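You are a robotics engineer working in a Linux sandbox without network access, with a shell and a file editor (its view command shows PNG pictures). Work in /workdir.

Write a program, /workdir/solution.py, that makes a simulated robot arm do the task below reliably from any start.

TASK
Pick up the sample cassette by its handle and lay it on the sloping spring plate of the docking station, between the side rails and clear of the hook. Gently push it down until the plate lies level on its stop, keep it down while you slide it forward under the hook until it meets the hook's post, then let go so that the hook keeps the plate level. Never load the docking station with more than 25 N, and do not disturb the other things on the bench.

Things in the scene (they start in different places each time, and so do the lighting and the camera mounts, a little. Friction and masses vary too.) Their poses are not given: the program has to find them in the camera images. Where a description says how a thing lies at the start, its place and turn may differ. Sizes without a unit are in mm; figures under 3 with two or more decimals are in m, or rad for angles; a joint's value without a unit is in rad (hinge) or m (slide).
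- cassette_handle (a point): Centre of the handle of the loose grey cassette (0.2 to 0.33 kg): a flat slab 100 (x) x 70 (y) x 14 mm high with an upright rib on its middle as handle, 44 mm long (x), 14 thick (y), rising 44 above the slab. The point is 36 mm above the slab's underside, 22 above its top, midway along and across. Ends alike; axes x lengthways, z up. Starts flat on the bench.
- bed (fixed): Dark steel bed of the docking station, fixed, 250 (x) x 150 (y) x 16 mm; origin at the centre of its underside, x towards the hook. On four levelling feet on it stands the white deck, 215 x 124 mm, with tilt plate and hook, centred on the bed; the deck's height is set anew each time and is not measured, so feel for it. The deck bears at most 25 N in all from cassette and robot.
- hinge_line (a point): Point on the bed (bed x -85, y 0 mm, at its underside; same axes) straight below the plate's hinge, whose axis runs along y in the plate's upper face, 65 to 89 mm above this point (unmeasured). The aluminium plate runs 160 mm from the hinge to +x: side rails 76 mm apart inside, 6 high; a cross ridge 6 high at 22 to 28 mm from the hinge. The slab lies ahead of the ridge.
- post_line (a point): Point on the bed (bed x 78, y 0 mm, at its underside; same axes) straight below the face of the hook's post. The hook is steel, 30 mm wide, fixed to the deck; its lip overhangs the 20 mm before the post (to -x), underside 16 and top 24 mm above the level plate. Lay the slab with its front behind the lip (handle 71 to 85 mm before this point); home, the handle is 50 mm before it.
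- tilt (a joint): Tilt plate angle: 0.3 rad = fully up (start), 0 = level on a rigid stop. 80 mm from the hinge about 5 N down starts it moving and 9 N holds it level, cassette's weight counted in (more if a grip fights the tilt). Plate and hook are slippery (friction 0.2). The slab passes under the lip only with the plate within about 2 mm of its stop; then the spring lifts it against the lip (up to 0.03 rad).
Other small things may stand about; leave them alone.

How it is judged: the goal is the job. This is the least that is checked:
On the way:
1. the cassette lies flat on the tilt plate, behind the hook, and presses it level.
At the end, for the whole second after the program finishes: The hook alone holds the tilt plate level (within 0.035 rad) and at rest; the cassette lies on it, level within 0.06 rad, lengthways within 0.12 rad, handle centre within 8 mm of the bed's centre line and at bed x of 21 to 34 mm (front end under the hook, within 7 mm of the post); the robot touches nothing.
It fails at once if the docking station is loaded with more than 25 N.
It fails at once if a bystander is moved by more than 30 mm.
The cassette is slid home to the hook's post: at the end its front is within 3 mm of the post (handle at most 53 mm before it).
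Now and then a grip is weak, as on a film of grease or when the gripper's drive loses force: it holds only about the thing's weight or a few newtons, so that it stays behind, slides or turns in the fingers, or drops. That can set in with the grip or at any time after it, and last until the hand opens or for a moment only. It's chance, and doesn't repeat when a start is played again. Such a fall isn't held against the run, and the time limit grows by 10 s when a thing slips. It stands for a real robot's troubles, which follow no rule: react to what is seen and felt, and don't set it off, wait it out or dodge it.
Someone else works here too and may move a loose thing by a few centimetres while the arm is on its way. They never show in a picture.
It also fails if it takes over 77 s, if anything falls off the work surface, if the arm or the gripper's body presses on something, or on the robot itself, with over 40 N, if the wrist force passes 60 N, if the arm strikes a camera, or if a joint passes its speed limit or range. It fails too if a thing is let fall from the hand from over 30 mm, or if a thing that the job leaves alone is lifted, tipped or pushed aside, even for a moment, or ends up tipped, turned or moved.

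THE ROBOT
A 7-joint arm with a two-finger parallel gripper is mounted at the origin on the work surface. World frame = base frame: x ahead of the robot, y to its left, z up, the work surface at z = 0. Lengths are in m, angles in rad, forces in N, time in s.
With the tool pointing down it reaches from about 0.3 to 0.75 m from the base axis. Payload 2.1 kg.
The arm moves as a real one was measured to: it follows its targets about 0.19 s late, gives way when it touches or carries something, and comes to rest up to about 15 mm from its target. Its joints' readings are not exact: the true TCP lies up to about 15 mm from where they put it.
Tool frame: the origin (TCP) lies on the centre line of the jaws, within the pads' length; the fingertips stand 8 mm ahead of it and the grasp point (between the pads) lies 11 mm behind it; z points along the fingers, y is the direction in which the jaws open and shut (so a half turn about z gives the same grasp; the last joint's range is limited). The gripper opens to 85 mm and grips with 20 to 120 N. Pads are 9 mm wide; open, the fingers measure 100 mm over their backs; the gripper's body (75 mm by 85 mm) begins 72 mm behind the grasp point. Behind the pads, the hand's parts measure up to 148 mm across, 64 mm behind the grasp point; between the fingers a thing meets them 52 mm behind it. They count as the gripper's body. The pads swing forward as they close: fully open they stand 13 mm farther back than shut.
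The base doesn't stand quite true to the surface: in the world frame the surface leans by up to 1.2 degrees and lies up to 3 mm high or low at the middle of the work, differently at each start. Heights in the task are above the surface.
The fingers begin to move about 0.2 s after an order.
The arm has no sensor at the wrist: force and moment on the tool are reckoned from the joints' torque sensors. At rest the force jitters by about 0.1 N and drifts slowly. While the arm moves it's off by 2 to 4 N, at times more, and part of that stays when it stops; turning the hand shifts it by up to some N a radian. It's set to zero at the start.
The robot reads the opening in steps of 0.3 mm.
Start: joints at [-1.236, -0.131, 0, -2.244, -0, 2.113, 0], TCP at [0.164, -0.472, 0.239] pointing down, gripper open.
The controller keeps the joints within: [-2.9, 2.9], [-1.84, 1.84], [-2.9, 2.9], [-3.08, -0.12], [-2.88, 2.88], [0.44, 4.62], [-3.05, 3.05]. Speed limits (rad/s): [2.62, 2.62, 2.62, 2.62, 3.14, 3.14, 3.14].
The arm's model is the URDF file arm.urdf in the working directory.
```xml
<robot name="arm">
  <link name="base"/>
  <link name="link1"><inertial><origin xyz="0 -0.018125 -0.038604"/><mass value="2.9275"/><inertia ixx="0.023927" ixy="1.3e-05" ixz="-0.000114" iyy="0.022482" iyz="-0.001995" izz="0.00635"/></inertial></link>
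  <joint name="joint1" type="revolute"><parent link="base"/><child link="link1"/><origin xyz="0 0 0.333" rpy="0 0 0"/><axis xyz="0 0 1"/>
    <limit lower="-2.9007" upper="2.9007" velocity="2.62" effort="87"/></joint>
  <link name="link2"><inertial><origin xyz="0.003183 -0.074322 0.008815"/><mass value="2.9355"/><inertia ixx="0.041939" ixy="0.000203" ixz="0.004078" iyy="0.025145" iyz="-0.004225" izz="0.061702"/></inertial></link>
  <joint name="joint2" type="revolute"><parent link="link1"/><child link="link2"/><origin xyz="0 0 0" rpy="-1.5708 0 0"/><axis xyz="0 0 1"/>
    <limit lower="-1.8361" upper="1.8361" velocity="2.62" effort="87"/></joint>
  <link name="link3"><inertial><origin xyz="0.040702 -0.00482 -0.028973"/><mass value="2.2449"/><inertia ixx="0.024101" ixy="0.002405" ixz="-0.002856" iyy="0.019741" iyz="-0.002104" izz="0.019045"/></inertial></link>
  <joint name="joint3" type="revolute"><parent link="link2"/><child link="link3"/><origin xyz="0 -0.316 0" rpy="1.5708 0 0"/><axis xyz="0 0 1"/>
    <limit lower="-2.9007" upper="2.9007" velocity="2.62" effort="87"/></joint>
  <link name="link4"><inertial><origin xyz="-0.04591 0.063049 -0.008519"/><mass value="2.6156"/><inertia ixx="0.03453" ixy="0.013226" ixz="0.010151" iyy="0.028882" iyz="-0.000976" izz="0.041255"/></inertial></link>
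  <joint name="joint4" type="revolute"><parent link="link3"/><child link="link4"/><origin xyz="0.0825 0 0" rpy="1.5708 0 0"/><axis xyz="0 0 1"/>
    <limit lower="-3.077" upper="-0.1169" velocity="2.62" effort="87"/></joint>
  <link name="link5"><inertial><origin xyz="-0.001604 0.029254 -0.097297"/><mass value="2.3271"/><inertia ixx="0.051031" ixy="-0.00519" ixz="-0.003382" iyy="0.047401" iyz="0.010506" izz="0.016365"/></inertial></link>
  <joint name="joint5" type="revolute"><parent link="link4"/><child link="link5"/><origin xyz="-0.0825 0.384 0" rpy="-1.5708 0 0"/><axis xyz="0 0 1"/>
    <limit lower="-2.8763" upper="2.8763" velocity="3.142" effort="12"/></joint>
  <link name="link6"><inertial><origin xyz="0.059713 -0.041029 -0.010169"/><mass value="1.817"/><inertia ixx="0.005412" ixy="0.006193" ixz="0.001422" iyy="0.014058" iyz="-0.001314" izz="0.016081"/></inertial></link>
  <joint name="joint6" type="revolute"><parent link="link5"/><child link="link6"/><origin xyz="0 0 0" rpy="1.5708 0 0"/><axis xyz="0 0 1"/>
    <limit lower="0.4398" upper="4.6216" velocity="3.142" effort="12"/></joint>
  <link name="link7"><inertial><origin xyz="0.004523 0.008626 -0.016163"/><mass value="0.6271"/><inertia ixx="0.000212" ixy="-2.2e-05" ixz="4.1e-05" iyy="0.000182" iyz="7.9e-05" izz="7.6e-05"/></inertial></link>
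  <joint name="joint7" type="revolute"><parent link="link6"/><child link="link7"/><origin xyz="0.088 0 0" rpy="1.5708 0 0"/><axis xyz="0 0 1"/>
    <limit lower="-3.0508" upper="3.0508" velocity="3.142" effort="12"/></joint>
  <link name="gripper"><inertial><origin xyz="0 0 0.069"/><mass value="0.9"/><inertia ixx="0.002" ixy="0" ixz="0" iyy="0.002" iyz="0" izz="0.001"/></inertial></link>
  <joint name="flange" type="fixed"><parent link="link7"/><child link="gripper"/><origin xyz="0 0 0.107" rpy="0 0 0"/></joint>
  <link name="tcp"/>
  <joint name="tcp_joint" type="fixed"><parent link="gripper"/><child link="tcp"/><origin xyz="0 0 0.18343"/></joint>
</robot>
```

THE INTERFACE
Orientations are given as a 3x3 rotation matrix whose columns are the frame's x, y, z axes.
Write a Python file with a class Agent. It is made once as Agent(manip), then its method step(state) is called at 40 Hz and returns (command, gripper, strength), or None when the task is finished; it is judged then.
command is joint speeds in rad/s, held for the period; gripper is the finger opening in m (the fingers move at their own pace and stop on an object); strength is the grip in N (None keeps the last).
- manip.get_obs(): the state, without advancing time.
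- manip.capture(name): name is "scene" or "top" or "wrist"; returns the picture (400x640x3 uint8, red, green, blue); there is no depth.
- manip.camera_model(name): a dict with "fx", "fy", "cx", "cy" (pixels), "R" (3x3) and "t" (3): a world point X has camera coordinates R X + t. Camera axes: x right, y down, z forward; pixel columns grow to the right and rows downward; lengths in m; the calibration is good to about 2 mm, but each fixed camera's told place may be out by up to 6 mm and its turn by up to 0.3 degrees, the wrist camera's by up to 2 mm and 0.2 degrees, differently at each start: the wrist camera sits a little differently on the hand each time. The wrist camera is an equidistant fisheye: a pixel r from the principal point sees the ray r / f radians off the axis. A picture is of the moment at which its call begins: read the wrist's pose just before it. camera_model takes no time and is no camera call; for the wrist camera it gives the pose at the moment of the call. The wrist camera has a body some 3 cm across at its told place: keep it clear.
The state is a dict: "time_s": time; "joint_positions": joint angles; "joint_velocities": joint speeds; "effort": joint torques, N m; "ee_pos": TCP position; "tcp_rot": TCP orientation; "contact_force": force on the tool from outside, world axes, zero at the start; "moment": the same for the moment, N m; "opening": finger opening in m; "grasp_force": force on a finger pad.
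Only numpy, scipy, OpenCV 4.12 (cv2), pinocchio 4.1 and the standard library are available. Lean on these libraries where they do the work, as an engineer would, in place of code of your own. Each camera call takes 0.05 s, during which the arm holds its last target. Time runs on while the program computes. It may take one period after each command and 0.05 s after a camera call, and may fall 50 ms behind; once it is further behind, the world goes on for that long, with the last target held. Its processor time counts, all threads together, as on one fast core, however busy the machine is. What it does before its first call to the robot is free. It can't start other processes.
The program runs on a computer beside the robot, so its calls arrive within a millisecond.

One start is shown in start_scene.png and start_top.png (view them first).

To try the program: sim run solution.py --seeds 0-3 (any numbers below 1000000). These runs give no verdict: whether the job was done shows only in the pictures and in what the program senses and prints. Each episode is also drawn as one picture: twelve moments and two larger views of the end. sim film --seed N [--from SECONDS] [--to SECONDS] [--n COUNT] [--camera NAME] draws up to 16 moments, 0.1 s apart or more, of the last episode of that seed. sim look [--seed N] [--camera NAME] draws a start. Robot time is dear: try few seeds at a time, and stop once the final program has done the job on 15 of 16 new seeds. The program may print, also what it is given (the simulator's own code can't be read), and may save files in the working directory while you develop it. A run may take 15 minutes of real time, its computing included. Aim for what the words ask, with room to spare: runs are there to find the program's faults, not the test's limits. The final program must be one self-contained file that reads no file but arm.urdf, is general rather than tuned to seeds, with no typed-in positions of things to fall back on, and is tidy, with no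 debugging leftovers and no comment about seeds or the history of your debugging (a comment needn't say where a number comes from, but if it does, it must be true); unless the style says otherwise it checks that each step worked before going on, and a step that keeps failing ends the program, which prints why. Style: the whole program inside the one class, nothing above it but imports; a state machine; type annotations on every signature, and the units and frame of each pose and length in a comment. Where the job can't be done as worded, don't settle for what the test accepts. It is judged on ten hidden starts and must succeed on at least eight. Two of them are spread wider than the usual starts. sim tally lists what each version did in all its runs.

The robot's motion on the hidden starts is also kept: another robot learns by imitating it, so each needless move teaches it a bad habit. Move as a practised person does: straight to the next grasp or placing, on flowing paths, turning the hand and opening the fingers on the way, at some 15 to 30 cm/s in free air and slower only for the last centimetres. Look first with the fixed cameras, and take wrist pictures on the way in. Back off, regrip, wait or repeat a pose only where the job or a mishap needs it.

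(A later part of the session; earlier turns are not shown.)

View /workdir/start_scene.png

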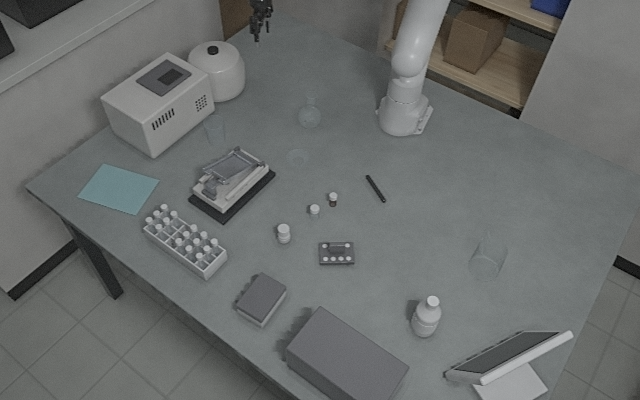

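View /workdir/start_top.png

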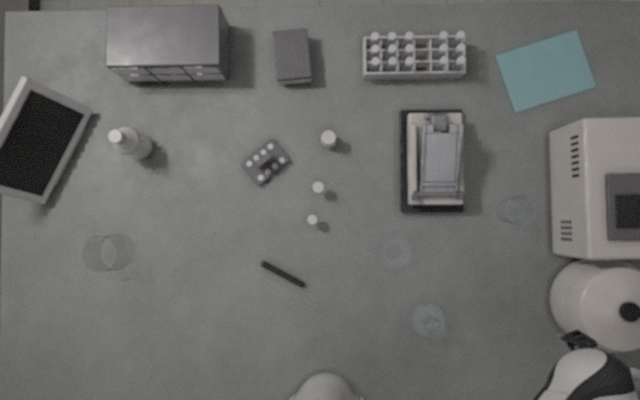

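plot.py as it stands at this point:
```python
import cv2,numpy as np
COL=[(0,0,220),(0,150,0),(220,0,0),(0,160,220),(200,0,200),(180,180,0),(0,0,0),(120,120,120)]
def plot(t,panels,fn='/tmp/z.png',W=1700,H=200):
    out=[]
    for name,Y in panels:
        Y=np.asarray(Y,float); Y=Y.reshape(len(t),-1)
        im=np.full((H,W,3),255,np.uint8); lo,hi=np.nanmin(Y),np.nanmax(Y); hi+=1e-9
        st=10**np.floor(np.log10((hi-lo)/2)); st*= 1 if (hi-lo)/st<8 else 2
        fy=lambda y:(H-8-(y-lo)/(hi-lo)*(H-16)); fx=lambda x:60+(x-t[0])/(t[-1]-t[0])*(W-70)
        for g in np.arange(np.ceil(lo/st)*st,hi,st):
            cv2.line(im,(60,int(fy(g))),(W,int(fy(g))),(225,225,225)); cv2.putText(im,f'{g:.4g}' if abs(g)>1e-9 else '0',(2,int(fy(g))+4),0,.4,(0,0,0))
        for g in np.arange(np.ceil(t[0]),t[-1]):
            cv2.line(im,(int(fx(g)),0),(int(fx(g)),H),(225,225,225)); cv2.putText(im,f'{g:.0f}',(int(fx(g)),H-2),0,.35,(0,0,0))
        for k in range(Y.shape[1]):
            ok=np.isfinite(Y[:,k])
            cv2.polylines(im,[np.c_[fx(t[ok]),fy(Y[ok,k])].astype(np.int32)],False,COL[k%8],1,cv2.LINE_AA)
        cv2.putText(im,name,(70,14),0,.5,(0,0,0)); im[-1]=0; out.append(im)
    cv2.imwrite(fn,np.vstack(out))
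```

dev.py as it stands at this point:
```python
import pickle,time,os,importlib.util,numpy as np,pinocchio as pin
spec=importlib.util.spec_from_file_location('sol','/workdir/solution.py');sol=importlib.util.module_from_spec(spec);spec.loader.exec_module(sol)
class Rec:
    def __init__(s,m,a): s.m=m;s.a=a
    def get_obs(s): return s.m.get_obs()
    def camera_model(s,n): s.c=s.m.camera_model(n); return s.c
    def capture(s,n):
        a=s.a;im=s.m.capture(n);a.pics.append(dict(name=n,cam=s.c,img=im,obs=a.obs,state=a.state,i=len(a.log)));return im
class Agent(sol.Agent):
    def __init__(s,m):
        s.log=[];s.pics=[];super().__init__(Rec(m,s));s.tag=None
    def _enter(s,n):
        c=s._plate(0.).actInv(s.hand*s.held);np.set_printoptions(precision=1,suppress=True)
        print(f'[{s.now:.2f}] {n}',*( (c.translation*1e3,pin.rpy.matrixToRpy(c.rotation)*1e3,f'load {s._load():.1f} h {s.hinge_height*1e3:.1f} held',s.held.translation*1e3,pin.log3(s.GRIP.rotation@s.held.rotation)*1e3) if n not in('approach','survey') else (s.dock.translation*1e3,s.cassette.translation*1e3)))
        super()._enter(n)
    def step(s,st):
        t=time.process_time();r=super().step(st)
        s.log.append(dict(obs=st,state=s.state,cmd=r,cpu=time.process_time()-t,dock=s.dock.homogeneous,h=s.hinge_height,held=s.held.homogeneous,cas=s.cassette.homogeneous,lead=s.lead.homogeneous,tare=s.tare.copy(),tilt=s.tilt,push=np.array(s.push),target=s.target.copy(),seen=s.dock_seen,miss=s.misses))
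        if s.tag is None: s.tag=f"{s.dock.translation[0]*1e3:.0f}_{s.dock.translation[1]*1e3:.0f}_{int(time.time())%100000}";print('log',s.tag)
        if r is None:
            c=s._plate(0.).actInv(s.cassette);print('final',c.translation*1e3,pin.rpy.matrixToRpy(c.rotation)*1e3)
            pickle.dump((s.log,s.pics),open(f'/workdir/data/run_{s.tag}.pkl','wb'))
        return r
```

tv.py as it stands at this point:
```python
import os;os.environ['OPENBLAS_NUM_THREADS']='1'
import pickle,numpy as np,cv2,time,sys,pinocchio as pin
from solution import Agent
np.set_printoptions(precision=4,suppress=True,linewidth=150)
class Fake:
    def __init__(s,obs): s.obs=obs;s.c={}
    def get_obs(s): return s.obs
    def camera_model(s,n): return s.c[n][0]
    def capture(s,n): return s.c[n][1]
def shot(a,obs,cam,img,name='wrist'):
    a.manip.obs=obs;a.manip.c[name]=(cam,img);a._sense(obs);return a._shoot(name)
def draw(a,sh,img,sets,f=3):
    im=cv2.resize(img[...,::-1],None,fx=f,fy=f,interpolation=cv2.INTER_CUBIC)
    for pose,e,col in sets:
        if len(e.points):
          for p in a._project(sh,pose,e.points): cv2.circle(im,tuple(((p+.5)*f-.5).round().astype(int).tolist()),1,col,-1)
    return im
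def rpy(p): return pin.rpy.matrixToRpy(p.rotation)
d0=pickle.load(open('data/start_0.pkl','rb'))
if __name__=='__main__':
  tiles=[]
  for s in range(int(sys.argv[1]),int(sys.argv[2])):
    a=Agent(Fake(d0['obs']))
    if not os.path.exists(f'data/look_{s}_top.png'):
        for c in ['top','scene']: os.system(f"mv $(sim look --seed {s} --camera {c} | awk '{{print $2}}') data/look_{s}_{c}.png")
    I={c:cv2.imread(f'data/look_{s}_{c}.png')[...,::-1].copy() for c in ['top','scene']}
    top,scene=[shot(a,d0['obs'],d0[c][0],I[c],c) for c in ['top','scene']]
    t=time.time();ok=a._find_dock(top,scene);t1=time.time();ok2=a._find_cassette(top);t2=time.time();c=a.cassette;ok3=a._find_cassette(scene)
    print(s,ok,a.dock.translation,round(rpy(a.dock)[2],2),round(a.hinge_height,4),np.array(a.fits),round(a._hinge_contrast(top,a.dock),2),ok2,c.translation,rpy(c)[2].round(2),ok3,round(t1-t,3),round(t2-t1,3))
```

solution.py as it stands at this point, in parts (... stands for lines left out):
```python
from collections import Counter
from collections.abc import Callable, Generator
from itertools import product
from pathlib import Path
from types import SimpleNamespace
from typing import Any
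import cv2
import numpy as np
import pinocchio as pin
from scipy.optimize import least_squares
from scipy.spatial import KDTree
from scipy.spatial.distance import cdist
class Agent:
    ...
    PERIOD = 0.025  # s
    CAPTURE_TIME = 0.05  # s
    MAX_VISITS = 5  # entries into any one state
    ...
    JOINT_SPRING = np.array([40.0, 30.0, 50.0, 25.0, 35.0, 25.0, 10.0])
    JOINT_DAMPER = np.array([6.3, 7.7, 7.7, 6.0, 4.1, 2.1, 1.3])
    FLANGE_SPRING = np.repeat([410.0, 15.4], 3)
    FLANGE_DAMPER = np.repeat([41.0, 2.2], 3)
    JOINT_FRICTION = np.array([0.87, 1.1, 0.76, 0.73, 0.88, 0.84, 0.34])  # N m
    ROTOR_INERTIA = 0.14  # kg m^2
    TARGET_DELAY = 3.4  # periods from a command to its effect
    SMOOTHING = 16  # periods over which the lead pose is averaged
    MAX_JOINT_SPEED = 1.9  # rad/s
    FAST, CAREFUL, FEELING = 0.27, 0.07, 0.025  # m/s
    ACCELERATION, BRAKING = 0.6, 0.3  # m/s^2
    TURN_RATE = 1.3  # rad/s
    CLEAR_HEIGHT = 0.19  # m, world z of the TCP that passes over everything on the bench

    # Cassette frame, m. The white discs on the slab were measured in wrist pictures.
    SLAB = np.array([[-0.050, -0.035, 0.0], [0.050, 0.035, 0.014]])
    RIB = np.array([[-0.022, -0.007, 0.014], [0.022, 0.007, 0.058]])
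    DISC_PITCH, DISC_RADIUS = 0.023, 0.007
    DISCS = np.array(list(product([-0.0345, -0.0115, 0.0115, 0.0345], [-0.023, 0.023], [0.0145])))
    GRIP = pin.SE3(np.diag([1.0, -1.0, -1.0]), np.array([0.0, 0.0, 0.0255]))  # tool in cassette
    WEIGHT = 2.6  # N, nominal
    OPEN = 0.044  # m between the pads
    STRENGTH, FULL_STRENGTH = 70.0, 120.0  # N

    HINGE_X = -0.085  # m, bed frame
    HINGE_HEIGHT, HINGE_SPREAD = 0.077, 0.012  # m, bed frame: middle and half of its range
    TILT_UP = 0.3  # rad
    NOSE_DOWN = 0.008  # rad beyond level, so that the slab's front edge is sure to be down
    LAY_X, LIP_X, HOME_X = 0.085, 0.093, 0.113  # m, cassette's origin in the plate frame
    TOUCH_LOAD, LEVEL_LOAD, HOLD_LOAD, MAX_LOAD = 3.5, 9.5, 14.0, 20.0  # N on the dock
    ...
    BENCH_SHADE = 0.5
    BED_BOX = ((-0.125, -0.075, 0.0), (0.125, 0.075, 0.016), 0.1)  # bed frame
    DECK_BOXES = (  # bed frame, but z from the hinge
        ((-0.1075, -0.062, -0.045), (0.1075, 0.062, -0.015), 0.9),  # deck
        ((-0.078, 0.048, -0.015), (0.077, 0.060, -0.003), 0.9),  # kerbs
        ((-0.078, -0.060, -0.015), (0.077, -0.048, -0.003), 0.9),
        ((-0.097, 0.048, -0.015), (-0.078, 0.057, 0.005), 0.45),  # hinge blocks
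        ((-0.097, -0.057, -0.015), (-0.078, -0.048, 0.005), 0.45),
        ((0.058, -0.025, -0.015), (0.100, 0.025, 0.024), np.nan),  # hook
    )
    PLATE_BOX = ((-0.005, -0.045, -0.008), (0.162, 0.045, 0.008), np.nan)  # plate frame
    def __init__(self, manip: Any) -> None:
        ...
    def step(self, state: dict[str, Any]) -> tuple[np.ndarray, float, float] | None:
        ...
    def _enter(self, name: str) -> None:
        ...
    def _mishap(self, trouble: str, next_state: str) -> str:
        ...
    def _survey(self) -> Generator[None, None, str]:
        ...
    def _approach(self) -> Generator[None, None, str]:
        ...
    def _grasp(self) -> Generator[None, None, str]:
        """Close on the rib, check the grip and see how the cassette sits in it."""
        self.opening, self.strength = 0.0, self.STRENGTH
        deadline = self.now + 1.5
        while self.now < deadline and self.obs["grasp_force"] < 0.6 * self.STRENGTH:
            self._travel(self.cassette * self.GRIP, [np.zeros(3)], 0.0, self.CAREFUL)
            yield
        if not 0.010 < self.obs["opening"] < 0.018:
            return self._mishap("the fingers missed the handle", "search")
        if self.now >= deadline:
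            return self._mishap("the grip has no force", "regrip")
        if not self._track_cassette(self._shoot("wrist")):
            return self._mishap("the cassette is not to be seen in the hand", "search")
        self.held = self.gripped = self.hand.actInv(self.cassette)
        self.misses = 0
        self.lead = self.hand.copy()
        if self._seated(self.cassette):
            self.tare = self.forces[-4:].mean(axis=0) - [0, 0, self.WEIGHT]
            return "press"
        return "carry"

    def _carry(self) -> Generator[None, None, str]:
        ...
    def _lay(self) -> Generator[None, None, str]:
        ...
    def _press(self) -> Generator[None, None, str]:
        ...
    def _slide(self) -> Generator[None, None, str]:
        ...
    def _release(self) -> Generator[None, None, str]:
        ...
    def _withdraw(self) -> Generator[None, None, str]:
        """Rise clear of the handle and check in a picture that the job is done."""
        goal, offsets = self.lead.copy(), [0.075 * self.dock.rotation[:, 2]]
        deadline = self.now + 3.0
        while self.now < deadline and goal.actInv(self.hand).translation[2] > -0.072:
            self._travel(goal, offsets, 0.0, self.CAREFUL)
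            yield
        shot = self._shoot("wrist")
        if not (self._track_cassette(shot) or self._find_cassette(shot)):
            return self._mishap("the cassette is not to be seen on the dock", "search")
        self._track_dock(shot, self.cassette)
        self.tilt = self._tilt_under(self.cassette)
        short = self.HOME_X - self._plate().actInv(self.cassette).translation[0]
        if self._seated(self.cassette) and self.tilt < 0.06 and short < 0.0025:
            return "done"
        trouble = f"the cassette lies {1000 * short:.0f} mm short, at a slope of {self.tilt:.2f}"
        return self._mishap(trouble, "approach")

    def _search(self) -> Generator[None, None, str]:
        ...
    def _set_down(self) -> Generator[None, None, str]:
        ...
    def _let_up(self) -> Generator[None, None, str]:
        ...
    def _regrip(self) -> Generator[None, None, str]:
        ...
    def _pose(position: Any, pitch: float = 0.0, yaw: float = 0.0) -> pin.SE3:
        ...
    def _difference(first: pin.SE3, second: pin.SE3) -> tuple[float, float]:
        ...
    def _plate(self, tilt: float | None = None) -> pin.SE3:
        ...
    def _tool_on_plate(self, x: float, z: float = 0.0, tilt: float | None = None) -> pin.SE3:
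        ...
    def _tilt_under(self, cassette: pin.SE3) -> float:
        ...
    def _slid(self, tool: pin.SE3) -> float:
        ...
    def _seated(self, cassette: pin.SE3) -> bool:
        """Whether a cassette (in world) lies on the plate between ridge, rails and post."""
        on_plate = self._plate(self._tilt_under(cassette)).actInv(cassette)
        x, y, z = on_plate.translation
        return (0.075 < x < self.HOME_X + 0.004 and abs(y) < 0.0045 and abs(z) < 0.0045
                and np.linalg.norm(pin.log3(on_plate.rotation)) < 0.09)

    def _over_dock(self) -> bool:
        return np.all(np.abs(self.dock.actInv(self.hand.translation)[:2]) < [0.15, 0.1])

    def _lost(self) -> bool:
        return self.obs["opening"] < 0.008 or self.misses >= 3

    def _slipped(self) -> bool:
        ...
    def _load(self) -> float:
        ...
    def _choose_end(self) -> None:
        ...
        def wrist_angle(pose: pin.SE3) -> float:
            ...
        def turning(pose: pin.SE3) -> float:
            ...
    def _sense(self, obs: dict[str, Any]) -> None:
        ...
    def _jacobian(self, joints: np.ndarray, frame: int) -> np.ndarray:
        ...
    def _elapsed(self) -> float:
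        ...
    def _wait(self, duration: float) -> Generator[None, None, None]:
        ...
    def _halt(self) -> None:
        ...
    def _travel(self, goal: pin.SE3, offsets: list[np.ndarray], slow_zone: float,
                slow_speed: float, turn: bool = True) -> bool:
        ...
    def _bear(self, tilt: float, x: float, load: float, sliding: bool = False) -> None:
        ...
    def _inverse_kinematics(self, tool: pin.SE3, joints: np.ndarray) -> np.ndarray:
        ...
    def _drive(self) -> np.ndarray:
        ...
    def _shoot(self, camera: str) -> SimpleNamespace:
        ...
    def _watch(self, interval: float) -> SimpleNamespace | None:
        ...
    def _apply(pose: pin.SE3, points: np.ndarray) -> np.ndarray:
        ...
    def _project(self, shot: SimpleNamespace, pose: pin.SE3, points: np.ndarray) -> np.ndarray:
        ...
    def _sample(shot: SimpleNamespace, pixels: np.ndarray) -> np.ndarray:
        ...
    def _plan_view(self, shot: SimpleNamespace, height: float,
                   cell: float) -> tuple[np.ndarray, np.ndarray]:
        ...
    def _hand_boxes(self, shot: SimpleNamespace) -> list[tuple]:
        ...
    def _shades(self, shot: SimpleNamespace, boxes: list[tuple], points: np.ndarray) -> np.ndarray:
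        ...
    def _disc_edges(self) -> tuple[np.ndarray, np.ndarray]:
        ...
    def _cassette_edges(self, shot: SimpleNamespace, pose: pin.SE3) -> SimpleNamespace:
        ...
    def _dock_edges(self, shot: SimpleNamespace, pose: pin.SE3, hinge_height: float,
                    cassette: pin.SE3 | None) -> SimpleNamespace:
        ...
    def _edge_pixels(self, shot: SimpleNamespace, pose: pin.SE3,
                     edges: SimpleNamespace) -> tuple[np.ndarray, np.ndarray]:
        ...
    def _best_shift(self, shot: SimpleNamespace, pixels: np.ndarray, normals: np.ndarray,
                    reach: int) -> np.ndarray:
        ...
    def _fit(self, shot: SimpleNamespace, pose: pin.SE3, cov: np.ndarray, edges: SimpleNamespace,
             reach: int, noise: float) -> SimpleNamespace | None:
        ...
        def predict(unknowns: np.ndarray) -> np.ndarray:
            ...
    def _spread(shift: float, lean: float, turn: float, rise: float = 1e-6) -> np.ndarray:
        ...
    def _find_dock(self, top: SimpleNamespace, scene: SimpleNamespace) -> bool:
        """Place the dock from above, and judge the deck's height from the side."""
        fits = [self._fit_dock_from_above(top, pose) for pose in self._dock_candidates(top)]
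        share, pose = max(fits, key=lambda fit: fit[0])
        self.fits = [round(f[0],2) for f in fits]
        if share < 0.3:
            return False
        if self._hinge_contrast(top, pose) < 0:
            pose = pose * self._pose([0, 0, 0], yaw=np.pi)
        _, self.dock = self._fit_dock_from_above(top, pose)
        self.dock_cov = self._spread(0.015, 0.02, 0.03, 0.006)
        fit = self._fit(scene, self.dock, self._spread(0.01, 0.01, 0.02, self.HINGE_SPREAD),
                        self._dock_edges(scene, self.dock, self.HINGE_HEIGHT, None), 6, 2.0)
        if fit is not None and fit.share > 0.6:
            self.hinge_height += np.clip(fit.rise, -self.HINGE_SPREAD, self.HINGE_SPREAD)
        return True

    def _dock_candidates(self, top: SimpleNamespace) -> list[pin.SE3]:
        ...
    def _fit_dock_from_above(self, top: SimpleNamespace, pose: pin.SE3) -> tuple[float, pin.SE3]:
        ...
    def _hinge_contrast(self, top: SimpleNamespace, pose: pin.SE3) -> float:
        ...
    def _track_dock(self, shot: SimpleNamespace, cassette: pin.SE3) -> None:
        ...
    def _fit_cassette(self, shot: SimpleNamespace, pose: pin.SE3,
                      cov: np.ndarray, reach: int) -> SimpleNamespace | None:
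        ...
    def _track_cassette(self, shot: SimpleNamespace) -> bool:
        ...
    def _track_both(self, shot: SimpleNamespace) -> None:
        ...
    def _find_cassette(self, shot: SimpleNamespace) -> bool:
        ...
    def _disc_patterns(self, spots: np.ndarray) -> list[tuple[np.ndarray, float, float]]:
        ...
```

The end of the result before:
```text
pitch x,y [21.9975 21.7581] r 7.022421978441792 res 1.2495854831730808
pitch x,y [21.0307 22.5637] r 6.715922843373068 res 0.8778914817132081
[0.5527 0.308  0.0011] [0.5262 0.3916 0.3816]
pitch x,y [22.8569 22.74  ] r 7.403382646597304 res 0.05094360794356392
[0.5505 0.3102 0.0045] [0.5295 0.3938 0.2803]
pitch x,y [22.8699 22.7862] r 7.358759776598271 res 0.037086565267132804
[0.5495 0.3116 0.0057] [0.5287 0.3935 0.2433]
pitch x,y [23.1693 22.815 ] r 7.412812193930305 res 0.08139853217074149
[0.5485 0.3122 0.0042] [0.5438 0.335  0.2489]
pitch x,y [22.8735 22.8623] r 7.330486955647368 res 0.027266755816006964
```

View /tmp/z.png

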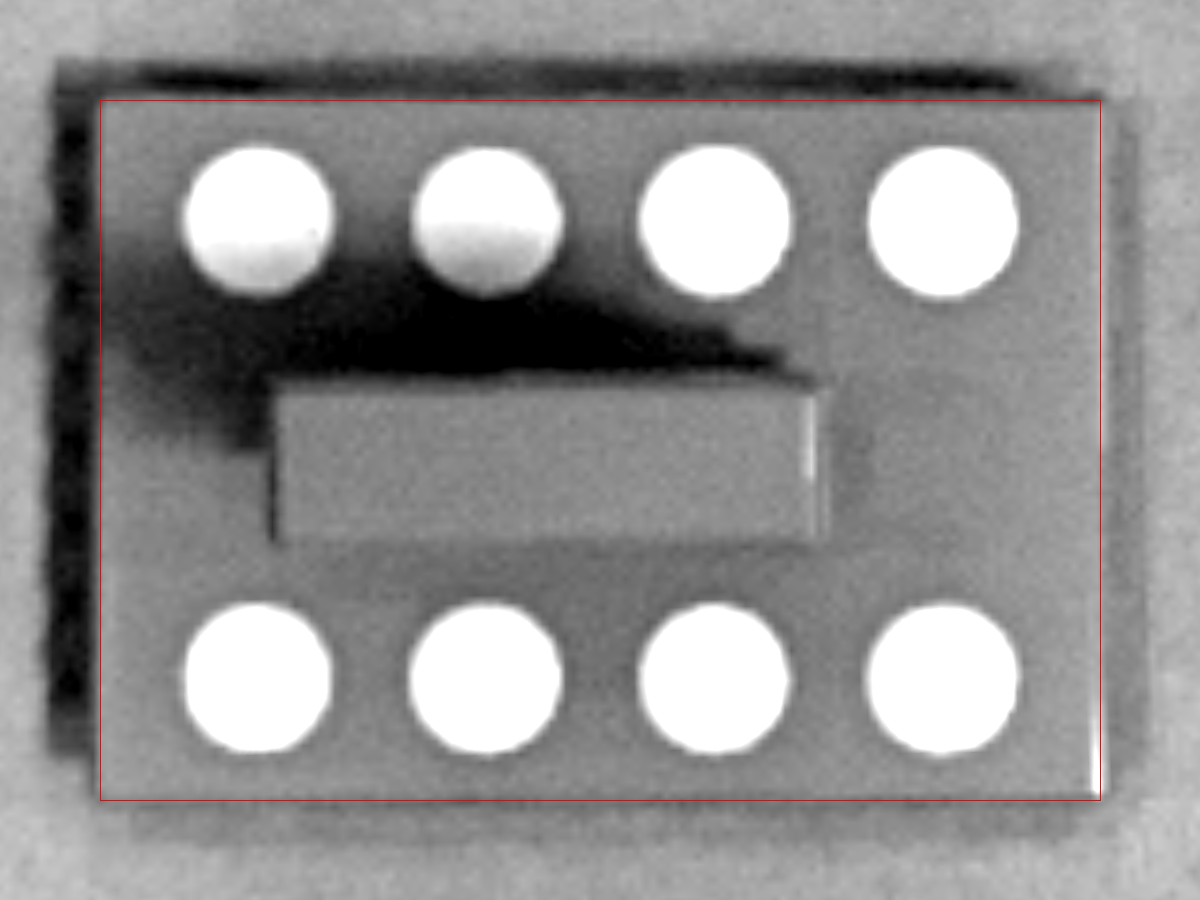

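```bash
cd /workdir; python3 - <<'E'
s=open('solution.py').read()
s=s.replace("0.023, 0.007\n","0.022, 0.007\n").replace("[-0.0345, -0.0115, 0.0115, 0.0345], [-0.023, 0.023]","[-0.033, -0.011, 0.011, 0.033], [-0.022, 0.022]")
s=s.replace("""        if self._seated(self.cassette):
            self.tare""","""        if self._seated(self.cassette) or self._hooked(self.cassette):
            self.tare""")
s=s.replace("""    def _over_dock""","""    def _hooked(self, cassette: pin.SE3) -> bool:
        \"\"\"Whether the front of a cassette (in world) may be under the hook's lip.\"\"\"
        x, y, z = self._plate(0.0).actInv(cassette).translation
        return self.LIP_X - 0.002 < x < self.HOME_X + 0.01 and abs(y) < 0.015 and abs(z) < 0.01

    def _over_dock""")
s=s.replace("if self._seated(self.cassette) and self.tilt < 0.06 and short","if self._hooked(self.cassette) and short")
s=s.replace("        self.fits = [round(f[0],2) for f in fits]\n","")
open('solution.py','w').write(s)
s=open('dev.py').read()
s=s.replace("img=im,","img=cv2.cvtColor(im,cv2.COLOR_RGB2GRAY),").replace("import pickle,","import cv2,pickle,")
open('dev.py','w').write(s)
s=open('tv.py').read()
s=s.replace("np.array(a.fits),","").replace("    a.manip.obs=obs;","    if img.ndim==2: img=np.dstack([img]*3)\n    a.manip.obs=obs;").replace("    im=cv2.resize(img[","    if img.ndim==2: img=np.dstack([img]*3)\n    im=cv2.resize(img[")
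open('tv.py','w').write(s)
E
cat > pl.py <<'E'
import pickle,sys,glob,os,numpy as np,pinocchio as pin
from plot import plot
def load(k): return pickle.load(open(sorted(glob.glob(f'data/run_{k}*'),key=os.path.getmtime)[-1],'rb'))
if __name__=='__main__':
    log,pics=load(sys.argv[1]);t0,t1=map(float,sys.argv[2:4]) if len(sys.argv)>2 else (0,99)
    log=[l for l in log[:-1] if t0<=l['obs']['time_s']<=t1]
    g=lambda k:np.array([l['obs'][k] for l in log]);t=g('time_s');S=pin.SE3
    H=[S(l['obs']['tcp_rot'],l['obs']['ee_pos']) for l in log]
    hg=[S(l['dock'])*S(np.eye(3),np.array([-.085,0,l['h']])) for l in log]
    C=[a.actInv(h*S(l['held'])) for a,h,l in zip(hg,H,log)];D=hg[-1]
    v=np.linalg.norm(np.gradient(g('ee_pos'),t,axis=0),axis=1)
    P=np.array([c.translation for c in C])*1e3;R=np.array([pin.rpy.matrixToRpy(c.rotation) for c in C])
    plot(t,[('speed',v),('F-tare dock',(g('contact_force')-[l['tare'] for l in log])@D.rotation),('push',np.array([l['push'] for l in log])@D.rotation),('cas r-85,z',np.c_[np.clip(np.hypot(P[:,0],P[:,2])-85,-10,40),np.clip(P[:,2],-10,40)]),('y',np.clip(P[:,1],-5,5)),('roll, pitch-implied, yaw',np.clip(np.c_[R[:,0],-R[:,1]-np.arctan2(P[:,2],P[:,0]),R[:,2]],-.05,.05)),('hinge drift',np.clip([D.actInv(a).translation*1e3 for a in hg],-4,4)),('held',np.array([l['held'][:3,3]*1e3-[0,0,25.5] for l in log])),('open mm, gf',np.c_[g('opening')*1e3,g('grasp_force')]),('cpu',[l['cpu'] for l in log])],H=180)
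E
sim run dev.py --seeds 1-2
```

```text
seed 1: ran (15.12 s, 0.12 s of it while the program computed)
  peaks (forces smoothed over 0.04 s; joint_speed as a share of its limit): {'wrist_N': 20.94, 'joint_speed': 0.51}
  printed:
    [0.10] approach [448.3 264.4   0. ] [563.9 -83.4   0. ]
    log 448_264_20645
    [3.44] grasp [ 128.7 -385.4  -69.5] [-14.1  13.7 725.6] load 0.5 h 77.3 held [-0.   0.  25.5] [0. 0. 0.]
    [3.92] carry [ 131.4 -385.1  -71.8] [-15.5  17.2 726.8] load -0.0 h 77.3 held [ 1.   1.9 25.9] [-1.7  3.5 -0.5]
    [7.29] lay [77.2 -1.5 40.4] [  -2.2 -300.8   -3. ] load -1.5 h 77.0 held [ 1.2  2.5 25.7] [-4.9 -2.   0.5]
    [8.24] press [81.3  0.2 25.8] [  -0.  -298.8    1.3] load 5.0 h 76.7 held [ 1.1  2.4 25.7] [-4.6  3.7  0.6]
    [10.59] slide [84.8  0.5  0.3] [-1.  -1.4 -0.5] load 11.1 h 76.8 held [ 1.4  2.3 25.8] [-1.8 -6.   3.5]
    [12.29] release [111.9   0.4   0.4] [-2.6 16.2 -5.6] load 16.1 h 76.7 held [ 1.5  2.2 25.8] [ 0.9 -7.9  2.4]
    [12.84] withdraw [111.5   0.5   2.1] [-0.6 11.6 -5.1] load 0.2 h 76.7 held [ 1.5  2.2 25.8] [ 0.9 -7.9  2.4]
    [13.77] done [112.2   1.6  76.1] [-3.9 11.1 -2.9] load 0.0 h 76.7 held [ 1.5  2.2 25.8] [ 0.9 -7.9  2.4]
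    13.8 s: done, the cassette is home and the hook holds the plate
    final [112.3   0.2   2.7] [ -3.5 -11.5  -5.4]
seed 2: ran (16.07 s, 0.07 s of it while the program computed)
  peaks (forces smoothed over 0.04 s; joint_speed as a share of its limit): {'wrist_N': 19.92, 'joint_speed': 0.26}; upsets: ['cassette was moved 19 mm at 2.9 s']
  printed:
    [0.10] approach [ 532.5 -277.7    0. ] [560.7 142.1   0. ]
    log 532_-278_20645
    3.9 s: the cassette was moved -> approach
    [3.92] approach [ 532.5 -277.7    0. ] [580.6 128.2   7.9]
    [4.99] grasp [ 48.5 405.5 -60.5] [  0.6 -20.9 287.3] load 0.1 h 70.9 held [-0.   0.  25.5] [0. 0. 0.]
    [5.47] carry [ 49.5 405.8 -63.3] [  3.4 -25.2 285.5] load 1.0 h 70.9 held [-0.6  0.7 25.9] [-0.6 -0.8 -2.3]
    [8.32] lay [77.   1.3 44.2] [  -1.1 -296.8    0.9] load -2.1 h 70.9 held [-0.5  0.6 25.8] [-1.9  1.7 -3.3]
    [9.19] press [80.5  0.2 25. ] [   0.7 -297.9   -0.6] load 4.5 h 71.1 held [-0.4  0.7 25.9] [-3.6  4.5 -3.7]
    [11.52] slide [84.4  1.2  0.6] [-2.  -2.4  4.6] load 12.0 h 70.8 held [-0.1  0.5 25.7] [ 1.1 -9.2  4.1]
    [13.29] release [111.8  -1.1   1.4] [ 1.1 27.8 -4.1] load 16.4 h 70.2 held [-0.2  0.5 25.7] [ 1.3 -7.1 -1.2]
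    [13.84] withdraw [111.6  -1.    3.5] [-0.  23.6 -4.1] load 1.7 h 70.2 held [-0.2  0.5 25.7] [ 1.3 -7.1 -1.2]
    [14.77] done [113.3   0.1  76.7] [ 0.1 25.  -2.6] load 2.0 h 70.1 held [-0.2  0.5 25.7] [ 1.3 -7.1 -1.2]
    14.8 s: done, the cassette is home and the hook holds the plate
    final [111.9  -0.6   2.3] [16.9 -8.3 -1.1]
seed 1 drawn, picture: /workdir/pics/film_6_1.png
seed 2 drawn, picture: /workdir/pics/film_6_2.png
2 run
```

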